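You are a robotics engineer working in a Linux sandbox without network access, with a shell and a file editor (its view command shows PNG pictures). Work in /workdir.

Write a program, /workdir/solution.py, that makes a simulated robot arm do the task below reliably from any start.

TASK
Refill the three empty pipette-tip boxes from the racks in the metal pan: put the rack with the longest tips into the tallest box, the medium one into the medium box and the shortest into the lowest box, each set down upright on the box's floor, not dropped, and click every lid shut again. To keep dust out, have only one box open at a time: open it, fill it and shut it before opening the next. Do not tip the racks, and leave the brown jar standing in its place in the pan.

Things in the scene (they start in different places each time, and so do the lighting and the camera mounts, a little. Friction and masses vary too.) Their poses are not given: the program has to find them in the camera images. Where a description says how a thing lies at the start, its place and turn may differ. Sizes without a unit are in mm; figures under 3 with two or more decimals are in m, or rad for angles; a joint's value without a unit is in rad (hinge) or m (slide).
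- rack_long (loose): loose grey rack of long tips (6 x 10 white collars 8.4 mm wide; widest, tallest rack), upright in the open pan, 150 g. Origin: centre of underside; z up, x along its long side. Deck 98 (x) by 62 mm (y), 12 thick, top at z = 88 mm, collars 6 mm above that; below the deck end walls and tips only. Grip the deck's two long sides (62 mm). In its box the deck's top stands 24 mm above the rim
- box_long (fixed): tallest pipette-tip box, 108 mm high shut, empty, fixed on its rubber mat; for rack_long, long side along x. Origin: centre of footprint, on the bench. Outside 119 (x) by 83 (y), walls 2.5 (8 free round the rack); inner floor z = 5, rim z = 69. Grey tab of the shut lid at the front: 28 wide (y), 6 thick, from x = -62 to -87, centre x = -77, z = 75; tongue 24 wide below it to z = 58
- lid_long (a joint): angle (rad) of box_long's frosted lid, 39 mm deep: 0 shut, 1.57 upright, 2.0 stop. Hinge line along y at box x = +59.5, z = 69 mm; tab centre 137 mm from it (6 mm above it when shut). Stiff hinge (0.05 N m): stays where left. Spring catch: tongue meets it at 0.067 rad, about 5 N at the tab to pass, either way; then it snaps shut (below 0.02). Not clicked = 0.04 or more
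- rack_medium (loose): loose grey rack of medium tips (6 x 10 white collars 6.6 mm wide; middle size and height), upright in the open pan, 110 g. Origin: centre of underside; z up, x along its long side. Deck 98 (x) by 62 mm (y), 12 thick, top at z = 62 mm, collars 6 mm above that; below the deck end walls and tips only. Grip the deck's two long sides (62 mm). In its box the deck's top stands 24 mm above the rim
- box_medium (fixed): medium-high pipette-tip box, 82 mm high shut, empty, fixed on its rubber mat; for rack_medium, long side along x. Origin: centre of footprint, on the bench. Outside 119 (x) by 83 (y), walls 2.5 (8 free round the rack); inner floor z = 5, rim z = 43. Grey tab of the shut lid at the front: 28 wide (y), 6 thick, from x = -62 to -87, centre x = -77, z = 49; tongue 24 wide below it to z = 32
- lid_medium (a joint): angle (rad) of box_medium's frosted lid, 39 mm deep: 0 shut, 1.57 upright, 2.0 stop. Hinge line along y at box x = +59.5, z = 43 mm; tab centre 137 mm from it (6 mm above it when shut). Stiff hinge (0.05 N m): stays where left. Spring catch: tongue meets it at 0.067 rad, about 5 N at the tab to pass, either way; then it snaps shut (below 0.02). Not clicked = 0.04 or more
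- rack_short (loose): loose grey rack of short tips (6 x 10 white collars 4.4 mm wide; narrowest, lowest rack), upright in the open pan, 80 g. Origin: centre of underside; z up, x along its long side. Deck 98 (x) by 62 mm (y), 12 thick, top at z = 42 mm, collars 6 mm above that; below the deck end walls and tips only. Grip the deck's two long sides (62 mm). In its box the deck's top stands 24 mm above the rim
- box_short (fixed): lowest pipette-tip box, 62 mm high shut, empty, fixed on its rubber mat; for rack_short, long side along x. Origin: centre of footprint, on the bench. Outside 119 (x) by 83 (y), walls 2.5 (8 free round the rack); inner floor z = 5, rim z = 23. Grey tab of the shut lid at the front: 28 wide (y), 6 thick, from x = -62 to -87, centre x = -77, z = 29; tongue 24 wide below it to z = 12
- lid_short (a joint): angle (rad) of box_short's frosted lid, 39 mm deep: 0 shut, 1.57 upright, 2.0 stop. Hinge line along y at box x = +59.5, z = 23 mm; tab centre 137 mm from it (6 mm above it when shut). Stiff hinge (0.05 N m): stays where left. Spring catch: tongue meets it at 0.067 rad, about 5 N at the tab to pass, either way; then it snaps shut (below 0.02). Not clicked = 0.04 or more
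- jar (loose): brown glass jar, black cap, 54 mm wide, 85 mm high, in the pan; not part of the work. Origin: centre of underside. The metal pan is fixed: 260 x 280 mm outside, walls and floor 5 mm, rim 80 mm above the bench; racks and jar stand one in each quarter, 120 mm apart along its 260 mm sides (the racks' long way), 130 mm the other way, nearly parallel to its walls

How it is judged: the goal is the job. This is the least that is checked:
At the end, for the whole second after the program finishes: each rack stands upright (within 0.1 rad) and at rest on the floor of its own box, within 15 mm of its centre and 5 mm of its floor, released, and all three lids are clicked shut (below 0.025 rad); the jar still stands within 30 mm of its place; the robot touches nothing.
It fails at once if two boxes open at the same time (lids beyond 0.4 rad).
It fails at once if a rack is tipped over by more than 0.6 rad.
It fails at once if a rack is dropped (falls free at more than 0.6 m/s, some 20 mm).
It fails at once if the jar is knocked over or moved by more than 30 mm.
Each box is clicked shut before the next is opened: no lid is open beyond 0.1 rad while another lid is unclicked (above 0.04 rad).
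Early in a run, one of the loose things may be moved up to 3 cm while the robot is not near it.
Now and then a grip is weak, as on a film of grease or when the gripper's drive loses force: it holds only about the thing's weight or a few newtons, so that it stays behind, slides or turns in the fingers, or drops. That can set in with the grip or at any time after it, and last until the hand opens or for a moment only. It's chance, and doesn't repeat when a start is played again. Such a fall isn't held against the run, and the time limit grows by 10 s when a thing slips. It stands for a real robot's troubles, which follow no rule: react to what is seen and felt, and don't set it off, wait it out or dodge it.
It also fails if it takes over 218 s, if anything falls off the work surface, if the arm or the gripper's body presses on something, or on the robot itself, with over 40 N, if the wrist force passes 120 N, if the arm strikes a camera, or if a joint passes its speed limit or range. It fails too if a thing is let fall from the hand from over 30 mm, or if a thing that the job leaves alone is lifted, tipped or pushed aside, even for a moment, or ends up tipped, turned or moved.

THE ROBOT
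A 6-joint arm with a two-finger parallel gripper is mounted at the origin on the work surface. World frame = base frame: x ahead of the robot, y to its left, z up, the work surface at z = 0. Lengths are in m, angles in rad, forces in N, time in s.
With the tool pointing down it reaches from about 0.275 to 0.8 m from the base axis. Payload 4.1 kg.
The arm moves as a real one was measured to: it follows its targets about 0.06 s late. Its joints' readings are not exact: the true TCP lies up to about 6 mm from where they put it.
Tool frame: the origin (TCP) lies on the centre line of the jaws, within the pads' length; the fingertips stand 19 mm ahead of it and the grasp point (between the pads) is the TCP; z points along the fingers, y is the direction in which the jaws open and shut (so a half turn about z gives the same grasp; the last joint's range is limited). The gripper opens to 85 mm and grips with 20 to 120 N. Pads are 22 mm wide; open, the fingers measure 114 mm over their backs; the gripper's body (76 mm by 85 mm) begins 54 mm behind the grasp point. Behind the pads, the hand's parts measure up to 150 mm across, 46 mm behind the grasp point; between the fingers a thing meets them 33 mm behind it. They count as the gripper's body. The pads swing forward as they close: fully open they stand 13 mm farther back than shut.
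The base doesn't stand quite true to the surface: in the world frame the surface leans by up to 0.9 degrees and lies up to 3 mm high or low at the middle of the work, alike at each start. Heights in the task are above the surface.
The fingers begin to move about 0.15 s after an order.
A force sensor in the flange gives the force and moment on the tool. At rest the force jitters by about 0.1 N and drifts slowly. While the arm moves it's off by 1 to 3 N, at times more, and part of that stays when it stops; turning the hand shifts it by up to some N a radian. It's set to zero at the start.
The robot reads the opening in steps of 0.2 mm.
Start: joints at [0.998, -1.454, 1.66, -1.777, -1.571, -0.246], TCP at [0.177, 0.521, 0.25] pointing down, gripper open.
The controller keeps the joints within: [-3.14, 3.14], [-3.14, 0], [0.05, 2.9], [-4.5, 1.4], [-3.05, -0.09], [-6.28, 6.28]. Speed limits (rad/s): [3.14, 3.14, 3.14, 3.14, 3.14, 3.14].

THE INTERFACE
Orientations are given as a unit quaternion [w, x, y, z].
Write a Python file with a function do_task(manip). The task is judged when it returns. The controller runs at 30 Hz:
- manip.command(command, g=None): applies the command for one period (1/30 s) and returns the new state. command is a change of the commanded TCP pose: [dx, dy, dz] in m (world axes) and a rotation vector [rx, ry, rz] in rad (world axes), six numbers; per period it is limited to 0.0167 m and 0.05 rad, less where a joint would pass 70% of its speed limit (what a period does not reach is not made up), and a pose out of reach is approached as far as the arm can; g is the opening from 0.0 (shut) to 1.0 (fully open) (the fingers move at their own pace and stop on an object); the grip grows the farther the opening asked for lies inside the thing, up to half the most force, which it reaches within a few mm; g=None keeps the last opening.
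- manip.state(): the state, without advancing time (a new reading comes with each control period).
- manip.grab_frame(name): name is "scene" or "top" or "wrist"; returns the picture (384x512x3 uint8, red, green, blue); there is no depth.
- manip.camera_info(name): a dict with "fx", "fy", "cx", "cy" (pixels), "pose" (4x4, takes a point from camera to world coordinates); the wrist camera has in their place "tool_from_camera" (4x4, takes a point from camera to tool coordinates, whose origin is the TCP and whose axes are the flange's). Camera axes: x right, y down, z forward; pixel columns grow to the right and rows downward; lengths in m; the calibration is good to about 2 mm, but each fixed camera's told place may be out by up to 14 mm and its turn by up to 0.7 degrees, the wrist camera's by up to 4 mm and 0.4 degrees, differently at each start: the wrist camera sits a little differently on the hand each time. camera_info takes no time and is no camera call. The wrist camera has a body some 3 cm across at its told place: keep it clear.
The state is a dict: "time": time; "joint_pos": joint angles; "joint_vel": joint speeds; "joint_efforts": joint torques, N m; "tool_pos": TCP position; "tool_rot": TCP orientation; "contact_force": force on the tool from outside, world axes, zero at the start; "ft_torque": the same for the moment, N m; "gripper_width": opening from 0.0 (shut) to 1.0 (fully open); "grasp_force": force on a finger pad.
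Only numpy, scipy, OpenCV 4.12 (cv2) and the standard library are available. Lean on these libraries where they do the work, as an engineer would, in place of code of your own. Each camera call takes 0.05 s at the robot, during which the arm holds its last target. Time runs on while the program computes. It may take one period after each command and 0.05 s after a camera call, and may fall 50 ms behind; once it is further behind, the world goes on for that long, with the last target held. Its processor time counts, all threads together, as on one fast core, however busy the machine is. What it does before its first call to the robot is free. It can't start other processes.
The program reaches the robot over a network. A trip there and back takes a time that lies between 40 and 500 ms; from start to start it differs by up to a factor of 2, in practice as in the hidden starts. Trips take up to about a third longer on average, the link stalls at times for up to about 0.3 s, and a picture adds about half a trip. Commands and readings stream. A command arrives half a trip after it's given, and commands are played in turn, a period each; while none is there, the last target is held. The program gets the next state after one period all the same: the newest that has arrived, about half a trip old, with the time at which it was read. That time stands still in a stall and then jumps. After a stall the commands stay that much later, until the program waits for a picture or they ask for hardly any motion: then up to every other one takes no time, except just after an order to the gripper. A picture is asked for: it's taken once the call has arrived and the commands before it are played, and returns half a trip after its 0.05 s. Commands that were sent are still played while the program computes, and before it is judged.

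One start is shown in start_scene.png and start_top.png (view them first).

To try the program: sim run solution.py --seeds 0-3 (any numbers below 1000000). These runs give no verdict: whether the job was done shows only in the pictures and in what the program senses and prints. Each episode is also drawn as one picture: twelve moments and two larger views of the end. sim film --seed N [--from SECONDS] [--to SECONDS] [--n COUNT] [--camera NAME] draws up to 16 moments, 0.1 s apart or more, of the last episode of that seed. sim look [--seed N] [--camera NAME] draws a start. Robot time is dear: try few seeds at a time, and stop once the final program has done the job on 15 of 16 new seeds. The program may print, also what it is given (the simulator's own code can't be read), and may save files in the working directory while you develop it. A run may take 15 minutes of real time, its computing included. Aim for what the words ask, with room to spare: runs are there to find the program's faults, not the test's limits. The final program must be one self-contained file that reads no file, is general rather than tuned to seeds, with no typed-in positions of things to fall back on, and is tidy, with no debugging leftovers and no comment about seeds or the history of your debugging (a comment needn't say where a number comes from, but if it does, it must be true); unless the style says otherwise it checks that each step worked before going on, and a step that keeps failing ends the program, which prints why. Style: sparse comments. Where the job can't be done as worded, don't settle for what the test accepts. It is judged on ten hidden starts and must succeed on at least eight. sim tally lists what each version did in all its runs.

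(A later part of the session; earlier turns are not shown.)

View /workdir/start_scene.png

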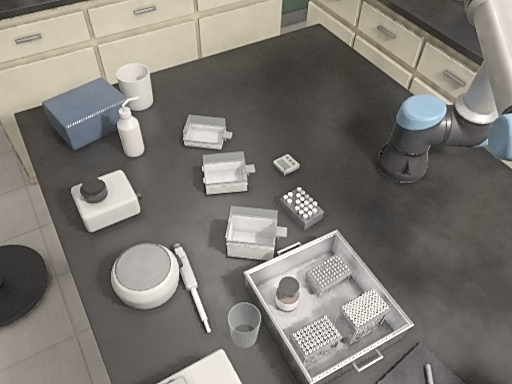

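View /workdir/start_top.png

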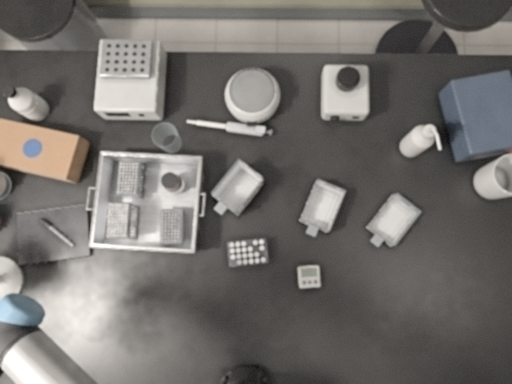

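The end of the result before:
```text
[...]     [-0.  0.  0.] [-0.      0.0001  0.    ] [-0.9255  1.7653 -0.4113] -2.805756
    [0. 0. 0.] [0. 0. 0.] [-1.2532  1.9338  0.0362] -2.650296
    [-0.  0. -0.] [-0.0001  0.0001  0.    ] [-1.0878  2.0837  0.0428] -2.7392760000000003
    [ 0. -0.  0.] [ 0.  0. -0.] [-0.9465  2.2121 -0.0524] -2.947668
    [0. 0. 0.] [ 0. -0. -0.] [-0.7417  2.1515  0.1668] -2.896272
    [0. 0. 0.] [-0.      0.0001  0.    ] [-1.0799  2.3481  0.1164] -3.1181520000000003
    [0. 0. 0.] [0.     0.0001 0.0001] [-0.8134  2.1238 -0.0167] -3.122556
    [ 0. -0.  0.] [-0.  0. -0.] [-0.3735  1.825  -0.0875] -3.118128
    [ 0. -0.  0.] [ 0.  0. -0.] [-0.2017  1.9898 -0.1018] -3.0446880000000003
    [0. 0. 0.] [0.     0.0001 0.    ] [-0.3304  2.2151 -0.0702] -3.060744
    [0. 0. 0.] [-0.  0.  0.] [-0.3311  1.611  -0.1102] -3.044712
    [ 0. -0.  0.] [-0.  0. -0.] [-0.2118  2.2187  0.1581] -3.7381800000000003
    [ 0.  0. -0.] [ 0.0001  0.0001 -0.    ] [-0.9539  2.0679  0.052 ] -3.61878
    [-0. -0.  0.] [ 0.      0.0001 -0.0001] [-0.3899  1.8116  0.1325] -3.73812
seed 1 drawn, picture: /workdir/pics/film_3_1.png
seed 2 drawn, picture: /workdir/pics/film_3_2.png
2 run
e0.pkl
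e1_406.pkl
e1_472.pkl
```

```bash
cd /workdir; python3 - <<'E'
import pickle,cv2,numpy as np
for n in (472,406):
    d=pickle.load(open(f'data/e1_{n}.pkl','rb'))
    g=lambda L:np.vstack([np.hstack([v['im'][...,::-1] for v in L[i:i+3]]) for i in range(0,len(L),3)])
    cv2.imwrite(f'p{n}.png',cv2.resize(g(d['pan']),None,fx=1.3,fy=1.3,interpolation=cv2.INTER_CUBIC));cv2.imwrite(f'b{n}.png',cv2.resize(g(d['box']),None,fx=1.3,fy=1.3,interpolation=cv2.INTER_CUBIC))
E
```

View /workdir/p472.png

View /workdir/b472.png

View /workdir/p406.png

View /workdir/b406.png

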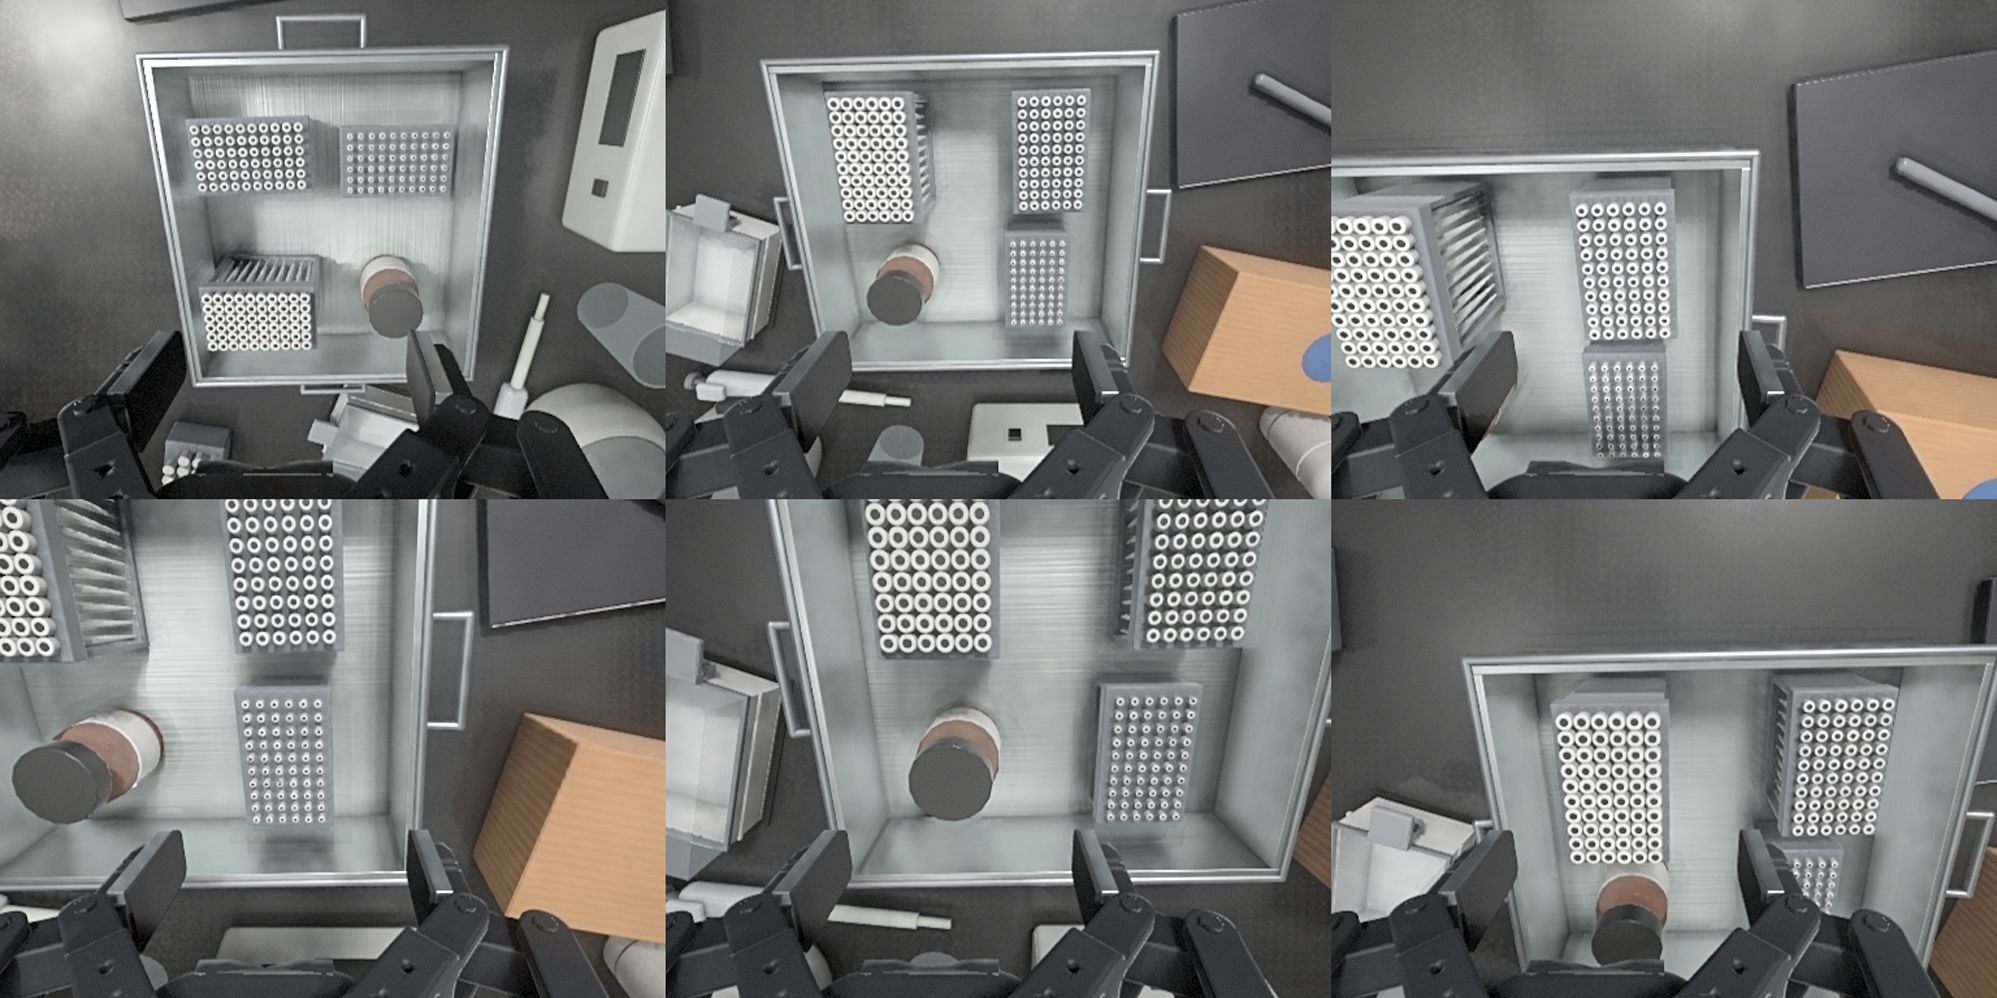

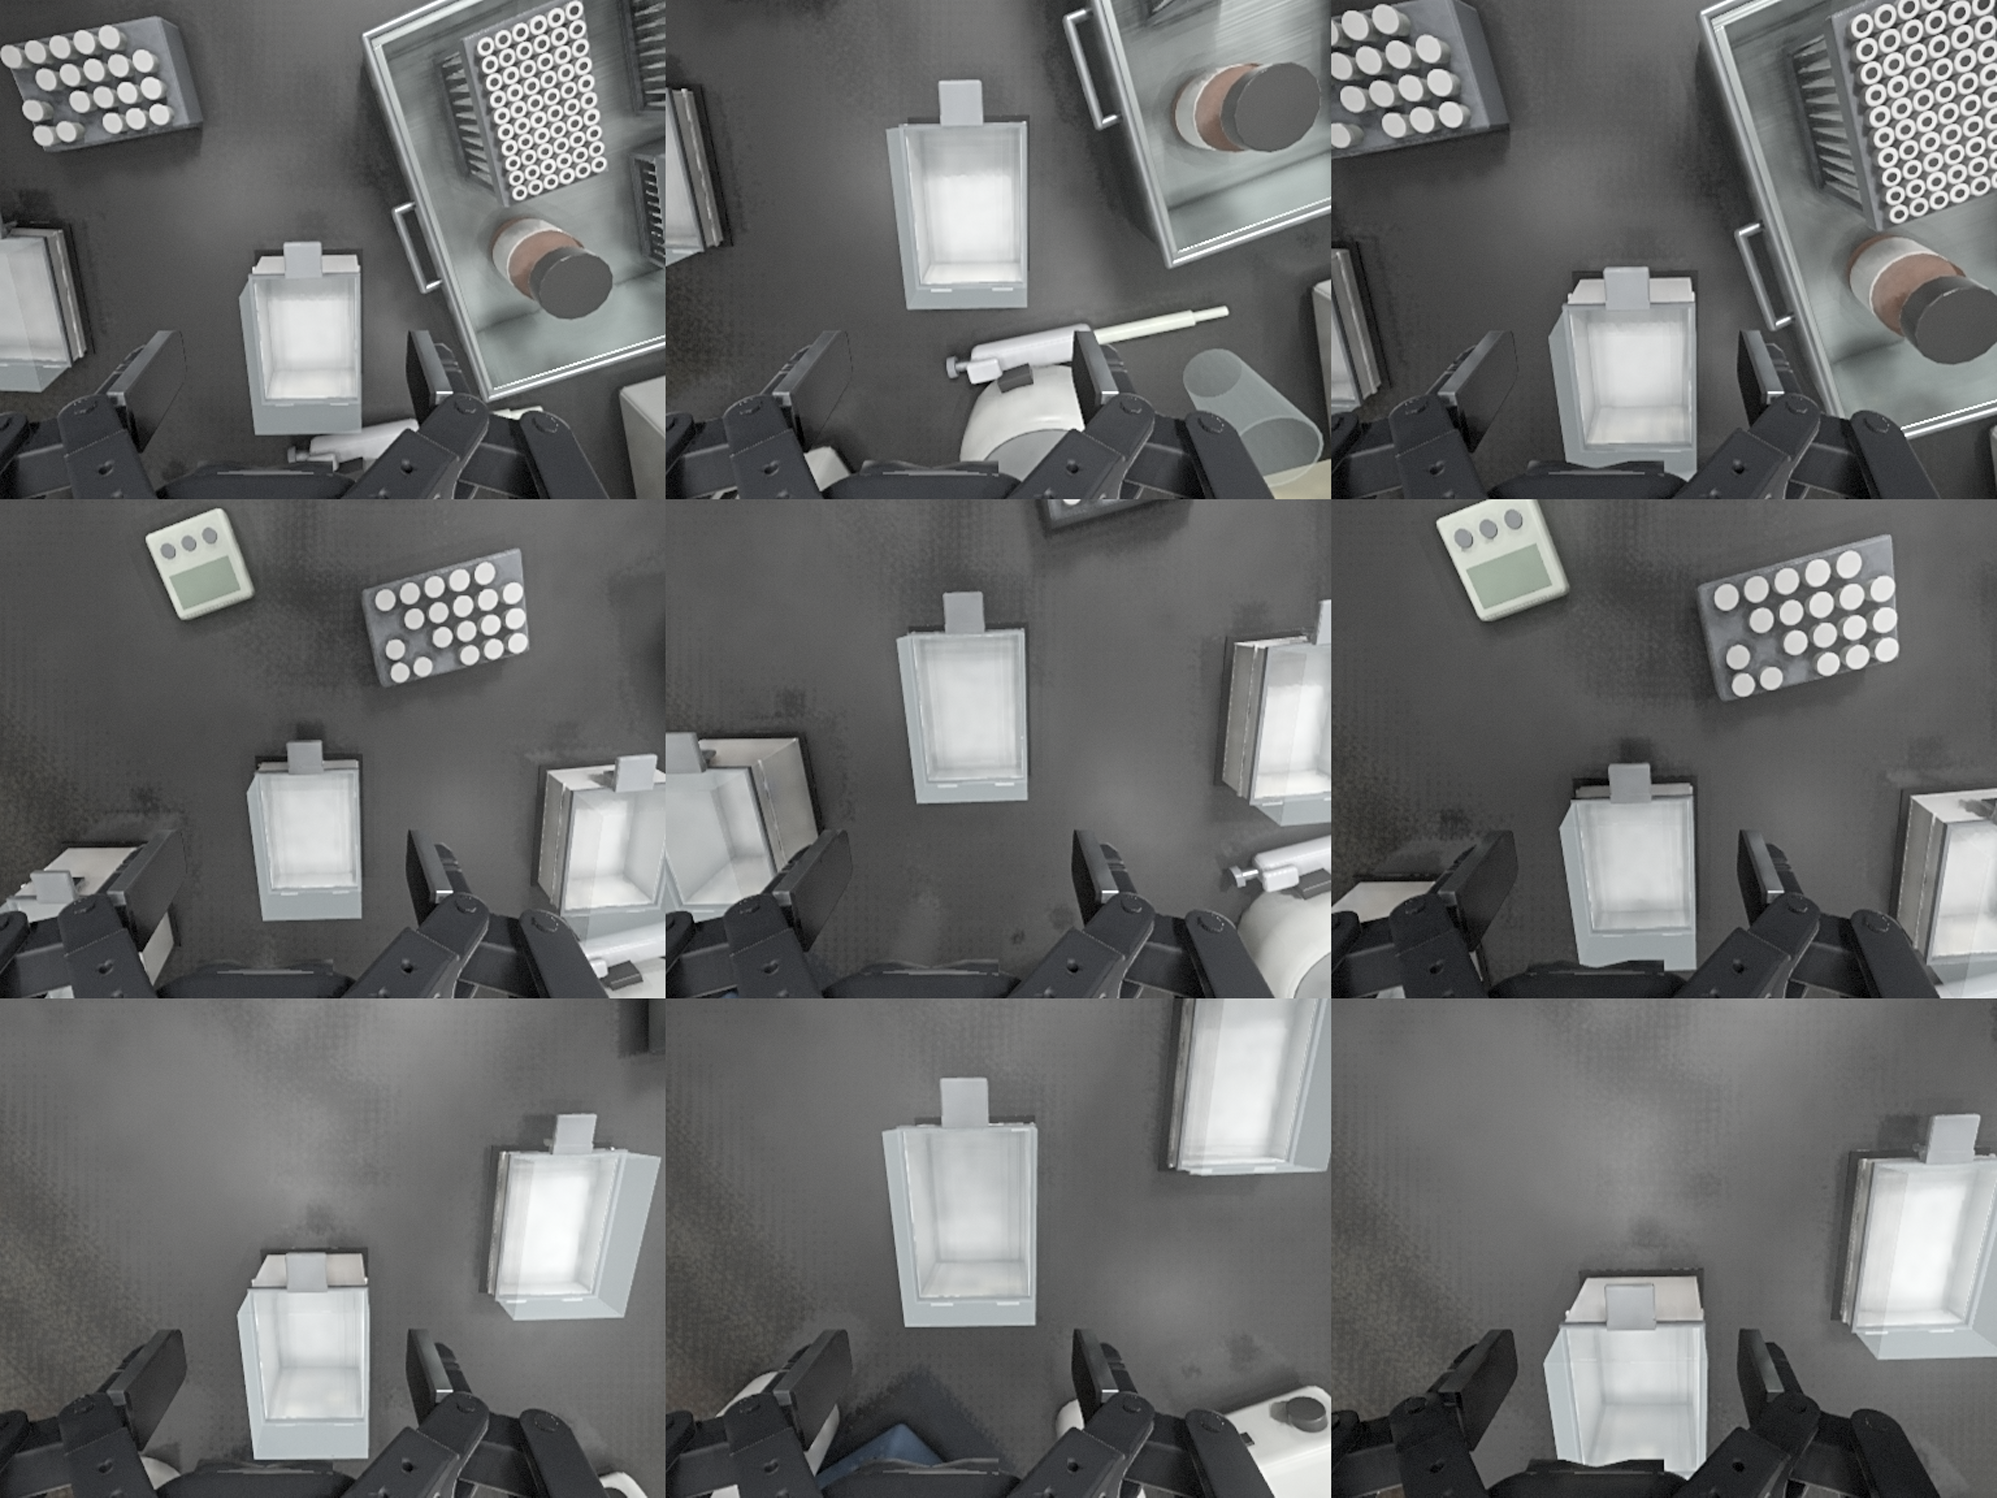

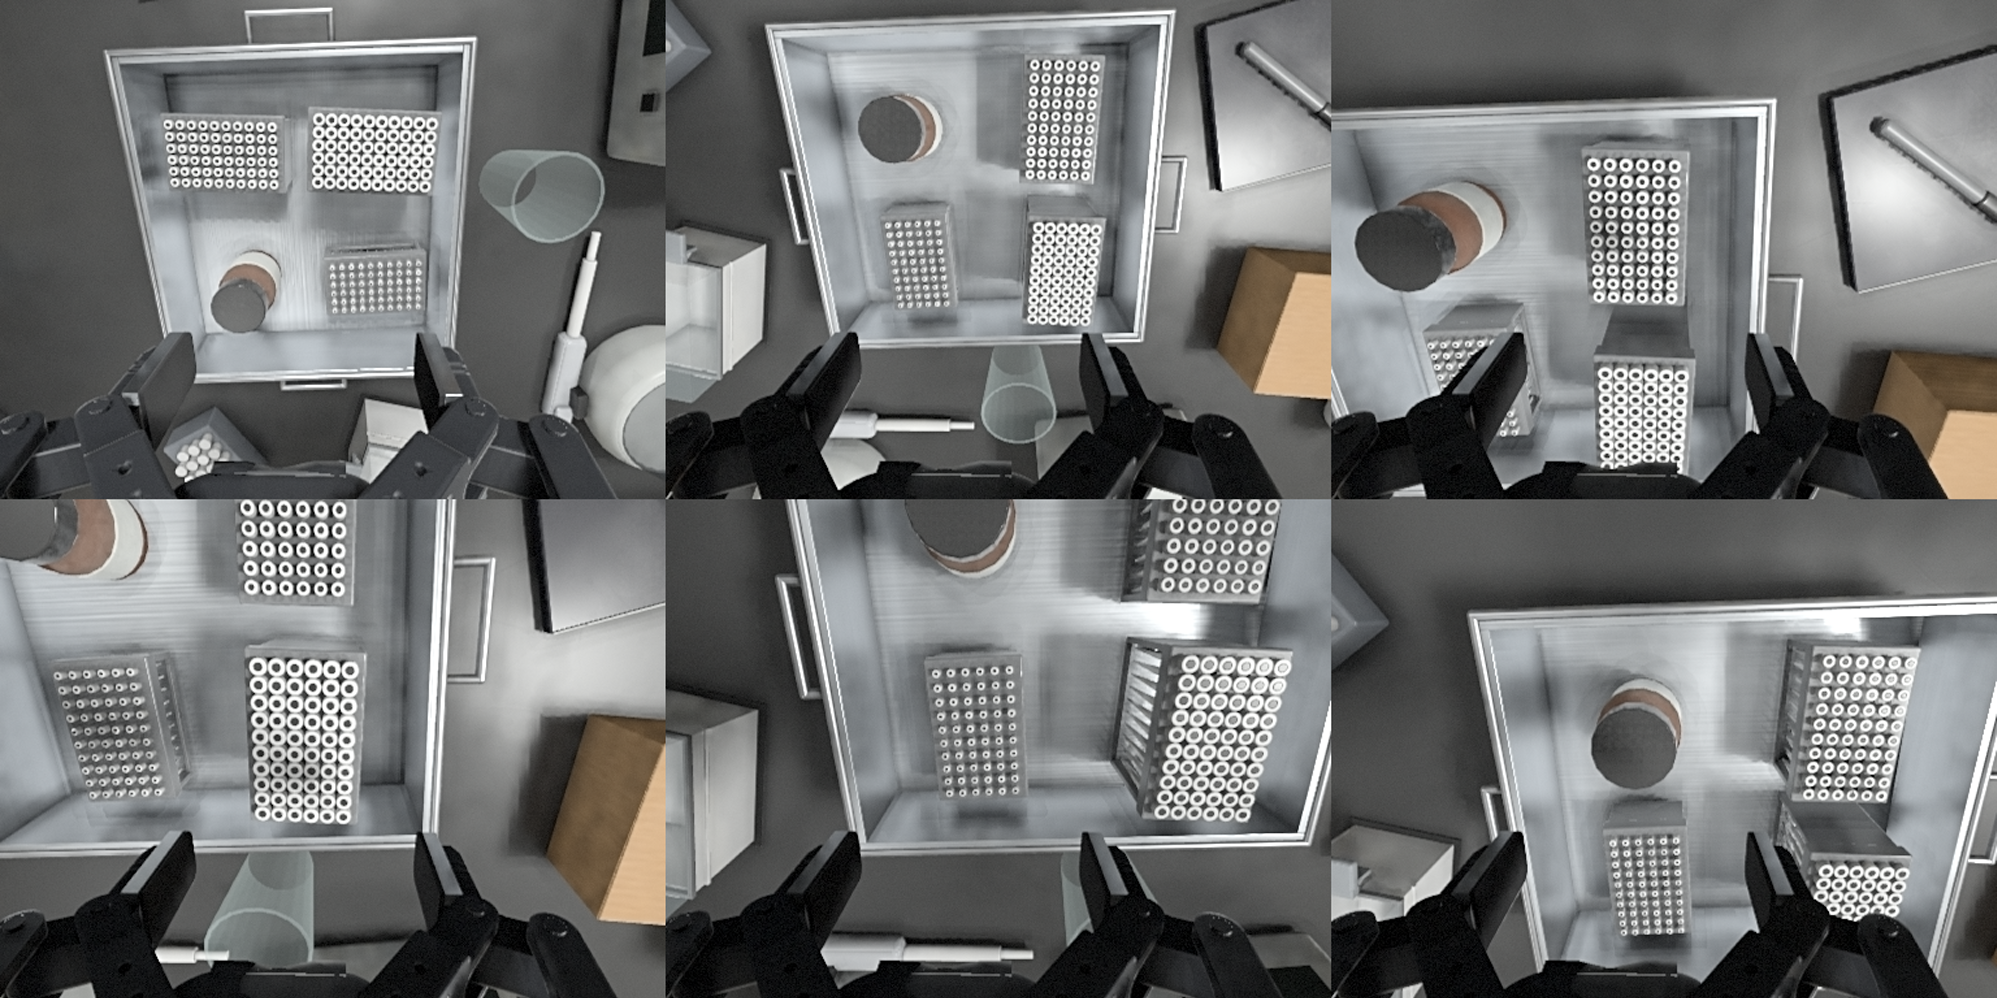

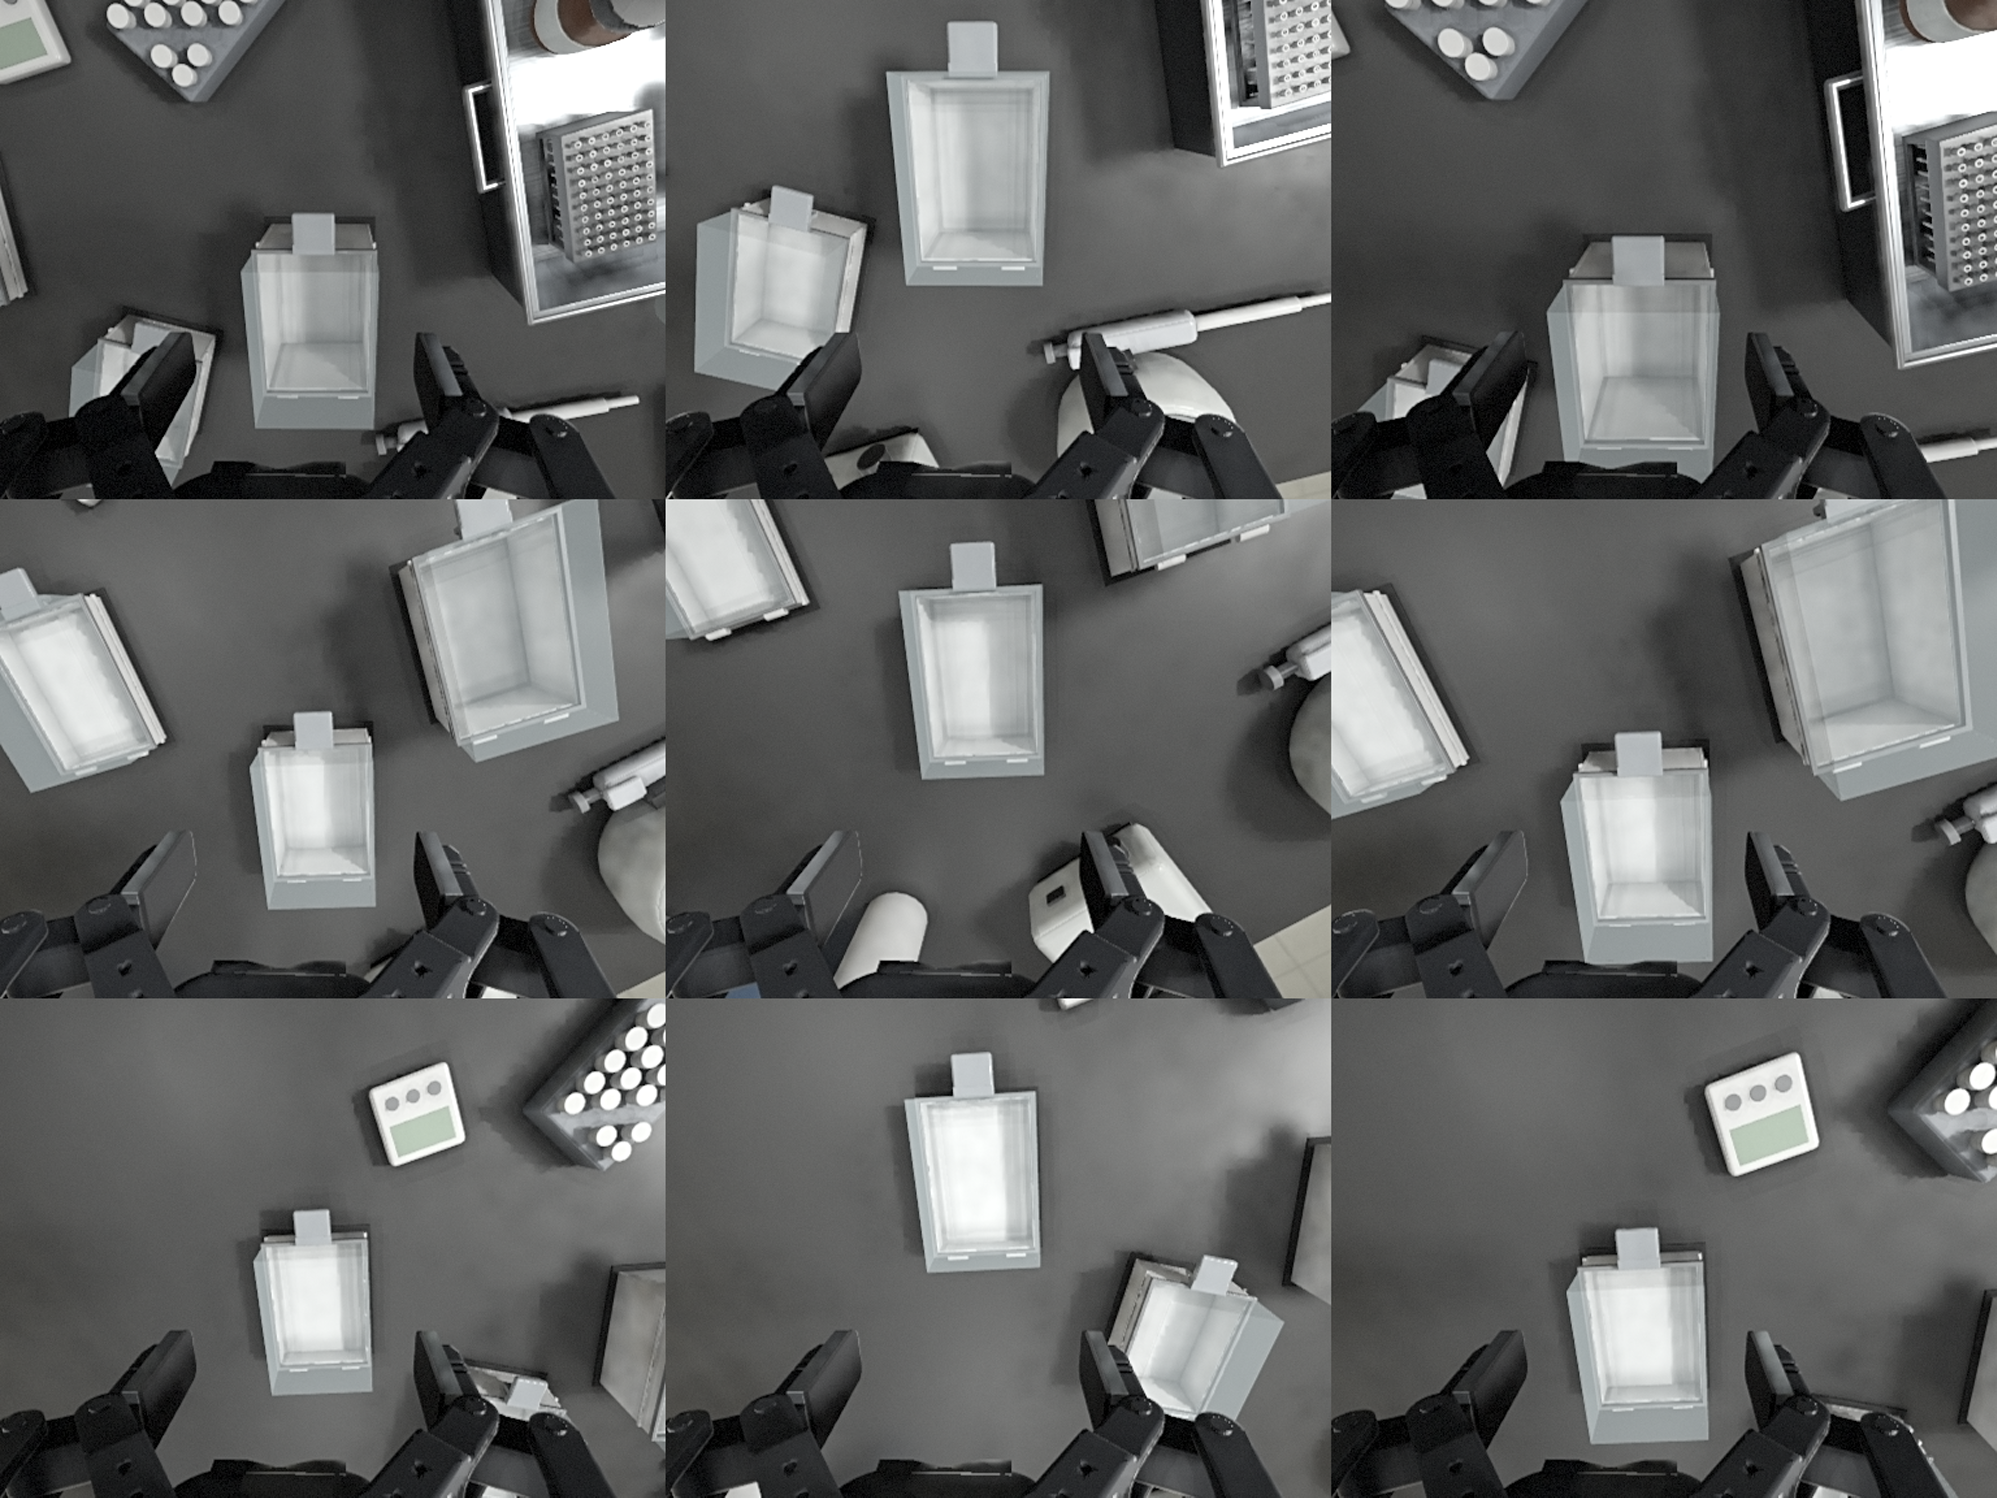

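```bash
cd /workdir; cat > vis.py <<'E'
from scipy.optimize import least_squares
from scipy.spatial import cKDTree
from scipy.ndimage import map_coordinates
PITCH=.009
COLLAR=dict(long=.0084,medium=.0066,short=.0044); HEIGHT=dict(long=.088,medium=.062,short=.042)
def pose(p=(0,0,0),r=(0,0,0)):
    T=np.eye(4); T[:3,:3]=Rot.from_rotvec(r).as_matrix(); T[:3,3]=p; return T
def apply(T,P): return np.asarray(P)@T[:3,:3].T+T[:3,3]
inv=np.linalg.inv
class View:
    def __init__(s,im,ci,tool=np.eye(4),mount=None):
        s.im=im; s.gray=cv2.cvtColor(im,cv2.COLOR_RGB2GRAY).astype('f4'); s.tool=tool; s.mount=mount
        s.K=np.array([[ci['fx'],0,ci['cx']],[0,ci['fy'],ci['cy']],[0,0,1]])
    @property
    def cam(s): return s.tool@s.mount
    def project(s,P):
        c=apply(inv(s.cam),P)@s.K.T; return c[...,:2]/c[...,2:]
    def rectify(s,plane,half,res):
        n=np.round(np.array(half)/res).astype(int)
        A=np.array([[res,0,-n[0]*res],[0,res,-n[1]*res],[0,0,1]])
        H=s.K@(inv(s.cam)@plane)[:3][:,[0,1,3]]@A
        return cv2.warpPerspective(s.gray,H,tuple(2*n+1),flags=cv2.INTER_LINEAR|cv2.WARP_INVERSE_MAP,borderMode=cv2.BORDER_REPLICATE),A
def collar_spots(view,kind,plane,half,res=.0006):
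    img,A=view.rectify(plane,half,res); k=int(round((COLLAR[kind]/2+.0009)/res)) ; 
    q=(np.arange(4*(2*k+1))-(4*(2*k+1)-1)/2)*res/4; r=np.hypot(*np.meshgrid(q,q))/(COLLAR[kind]/2)
    ring=cv2.resize(np.select([r<.52,r<1],[.2,1.],.4).astype('f4'),(2*k+1,2*k+1),interpolation=cv2.INTER_AREA)
    ring=cv2.GaussianBlur(ring,(0,0),.7)
    S=cv2.matchTemplate(img,ring,cv2.TM_CCOEFF_NORMED)
    amp=cv2.matchTemplate(img,ring-ring.mean(),cv2.TM_CCORR)/((ring-ring.mean())**2).sum()
    pk=(S==cv2.dilate(S,np.ones((9,9))))&(S>.4)&(amp>25); pk[[0,-1]]=pk[:,[0,-1]]=False
    i,j=np.nonzero(pk)
    sub=lambda a,b,c:.5*(a-c)/np.minimum(a-2*b+c,-1e-6)
    xy=np.c_[j+k+sub(S[i,j-1],S[i,j],S[i,j+1]),i+k+sub(S[i-1,j],S[i,j],S[i+1,j])]
    return xy*res+A[:2,2],S[i,j]
def grow(xy,w,seed,step):
    d=xy-xy[seed]; M=np.array([[step[0],-step[1],0],[step[1],step[0],0],[0,0,1]])
    for reach in (1.5,2.5,4.5,7,11):
        ij=cv2.perspectiveTransform(d[None],inv(M))[0]; cell=np.round(ij)
        ok=(np.linalg.norm(ij-cell,axis=1)<.2)&(np.abs(cell).max(1)<reach)
        if ok.sum()<7 or min(len(set(cell[ok,0])),len(set(cell[ok,1])))<3: return None
        if reach<4: M[:2]=np.linalg.lstsq(np.c_[cell[ok],np.ones(ok.sum())],d[ok],rcond=None)[0].T
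        else: M=cv2.findHomography(cell[ok],d[ok])[0]
        if M is None or abs(np.linalg.det(M))<1e-6: return None
    idx=np.nonzero(ok)[0]; cell=cell[ok].astype(int)+11; best=None
    for c in (cell,np.c_[cell[:,1],22-cell[:,0]]):
        hits=np.zeros((23,23),'f4'); hits[c[:,0],c[:,1]]=w[idx]
        S=cv2.matchTemplate(hits,np.ones((10,6),'f4'),cv2.TM_CCORR); o=np.array(np.unravel_index(S.argmax(),S.shape))
        inside=((c>=o)&(c<o+[10,6])).all(1)
        if best is None or S.max()>best[0]: best=(S.max()/60,idx[inside],(c[inside]-o-[4.5,2.5])*PITCH) if best is None or S.max()/60>best[0] else best
    return best
def find_grids(view,kind,plane,half,least=40):
    xy,w=collar_spots(view,kind,plane,half); out=[]
    if len(xy)<least: return out
    tree=cKDTree(xy); used=np.zeros(len(xy),bool)
    for seed in np.argsort(-w)[:250]:
        if used[seed]: continue
        for n in tree.query_ball_point(xy[seed],1.3*PITCH):
            step=xy[n]-xy[seed]
            if np.hypot(*step)<.75*PITCH or step[0]<0: continue
            g=grow(xy,w,seed,step)
            if g is None or len(g[1])<least: continue
            used[g[1]]=True
            model=np.c_[g[2],np.zeros(len(g[1]))]; px=view.project(apply(plane,np.c_[xy[g[1]],model[:,2]]))
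            _,r,t=cv2.solvePnP(model,px,view.K,None,flags=cv2.SOLVEPNP_SQPNP); r,t=cv2.solvePnPRefineLM(model,px,view.K,None,r,t)
            T=view.cam@pose(t.ravel(),r.ravel())
            out.append(dict(T=T,score=g[0],model=model,px=px,rms=np.sqrt(np.mean((view.project(apply(T,model))-px)**2))))
            break
    return out
E
cat > t2.py <<'E'
exec(open('base.py').read());exec(open('vis.py').read())
np.set_printoptions(precision=4,suppress=True)
for n in (472,406):
    d=pickle.load(open(f'data/e1_{n}.pkl','rb')); ci=d['wrist'][0]; P=d['P']
    for i,v in enumerate(d['pan']):
        V=View(v['im'],ci,v['T'],ci['tool_from_camera'])
        for k in COLLAR:
            t=time.process_time()
            G=find_grids(V,k,pose([P[0],P[1],HEIGHT[k]+.011]),(.18,.18))
            for g in G: print(n,i,k,g['T'][:3,3],Rot.from_matrix(g['T'][:3,:3]).as_euler('ZYX'),len(g['px']),round(g['score'],2),round(g['rms'],2),round(time.process_time()-t,2))
E
python3 t2.py
```

```text
472 0 long [0.4722 0.212  0.1027] [ 0.0268  0.0093 -0.0013] 60 0.81 0.04 0.02
472 0 long [0.4677 0.2069 0.1017] [0.0264 0.0125 0.0063] 54 0.55 0.1 0.02
472 0 medium [0.4668 0.3464 0.0774] [0.0475 0.0087 0.0029] 60 0.87 0.04 0.03
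472 0 short [0.5883 0.3424 0.0562] [0.0331 0.0143 0.0023] 60 0.75 0.08 0.02
472 1 long [0.4769 0.2112 0.1025] [ 0.0261  0.0047 -0.0017] 60 0.84 0.04 0.02
472 1 long [0.4726 0.2063 0.1011] [ 0.0292 -0.0024  0.0082] 59 0.59 0.13 0.02
472 1 long [0.4713 0.3455 0.0783] [0.048  0.0237 0.0178] 40 0.29 0.1 0.02
472 1 medium [0.4714 0.3455 0.0769] [0.0472 0.0049 0.0059] 60 0.88 0.04 0.01
472 1 short [0.5929 0.3414 0.0564] [0.0336 0.0114 0.0066] 60 0.64 0.11 0.02
472 2 long [0.4779 0.2126 0.1029] [0.0267 0.0023 0.0023] 55 0.73 0.06 0.04
472 2 long [0.4825 0.2167 0.1024] [0.0277 0.0008 0.0079] 51 0.47 0.22 0.04
472 2 medium [0.4724 0.3469 0.0773] [0.0469 0.0015 0.0019] 60 0.86 0.04 0.01
472 2 short [0.5945 0.3428 0.0566] [0.0333 0.0012 0.0038] 60 0.66 0.11 0.02
472 3 medium [0.4725 0.3452 0.0771] [ 0.046  -0.0096  0.0046] 51 0.73 0.19 0.02
472 3 short [0.5943 0.3411 0.057 ] [0.0335 0.005  0.004 ] 60 0.77 0.06 0.02
472 4 long [0.4761 0.2109 0.1021] [ 0.0268  0.0051 -0.0021] 42 0.63 0.04 0.02
472 4 long [0.4898 0.1975 0.1001] [-1.548   0.0363 -0.0236] 42 0.4 0.34 0.02
472 4 medium [0.4707 0.3454 0.0764] [0.0489 0.0245 0.0058] 51 0.72 0.46 0.02
472 4 short [0.5926 0.3412 0.056 ] [0.0327 0.0024 0.0047] 60 0.78 0.05 0.02
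472 5 long [0.476  0.2127 0.1023] [0.0261 0.0049 0.0012] 60 0.85 0.04 0.02
472 5 long [0.4811 0.2082 0.101 ] [ 0.0268 -0.0027 -0.0008] 59 0.56 0.18 0.02
472 5 medium [0.4706 0.3468 0.0764] [0.0471 0.0028 0.0036] 60 0.87 0.04 0.01
406 0 long [0.5405 0.3098 0.1014] [-0.1383  0.0024  0.0025] 60 0.84 0.04 0.02
406 0 long [0.5456 0.3135 0.0999] [ 3.0036 -0.0027 -0.0011] 59 0.59 0.12 0.02
406 0 long [0.4226 0.3183 0.078 ] [-0.1209 -0.0105  0.0058] 42 0.31 0.11 0.02
406 0 medium [0.4221 0.3181 0.0761] [ 3.0186 -0.0019 -0.0044] 60 0.85 0.05 0.01
406 0 short [0.5371 0.1805 0.0542] [-0.0462  0.0047  0.0044] 60 0.64 0.08 0.02
406 1 long [0.5423 0.3137 0.1016] [-0.1378  0.0068  0.0106] 60 0.8 0.04 0.02
406 1 long [0.5392 0.319  0.0997] [ 3.0025  0.0025 -0.005 ] 51 0.53 0.11 0.02
406 1 medium [0.4239 0.322  0.0761] [-0.1232  0.0045  0.0217] 60 0.87 0.04 0.02
406 1 short [0.5389 0.1845 0.0543] [-0.0467  0.0087  0.0104] 60 0.67 0.08 0.02
406 2 long [0.5342 0.3156 0.1017] [-0.1384  0.0092  0.007 ] 49 0.67 0.07 0.04
406 2 medium [0.425  0.3226 0.0758] [ 3.0177 -0.0034 -0.0046] 60 0.87 0.04 0.01
406 3 long [0.5432 0.3131 0.1017] [-0.1386  0.0073  0.0054] 60 0.86 0.05 0.02
406 3 long [0.5399 0.318  0.0998] [ 3.0038  0.0115 -0.0019] 58 0.57 0.18 0.02
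406 3 short [0.5399 0.1837 0.0545] [-0.0465  0.0063  0.0056] 60 0.78 0.07 0.02
406 4 long [0.5421 0.3133 0.1015] [-0.1378  0.0064  0.009 ] 60 0.82 0.06 0.02
406 4 long [0.5387 0.3189 0.1003] [-0.1391  0.0006  0.0121] 44 0.42 0.15 0.02
406 4 short [0.5387 0.184  0.0542] [-0.046   0.0021  0.0076] 60 0.84 0.05 0.03
406 5 medium [0.4237 0.3227 0.0759] [ 3.019  -0.0078 -0.0122] 60 0.81 0.07 0.02
406 5 short [0.5385 0.1851 0.0543] [ 3.0953 -0.009  -0.0068] 60 0.74 0.08 0.02
```

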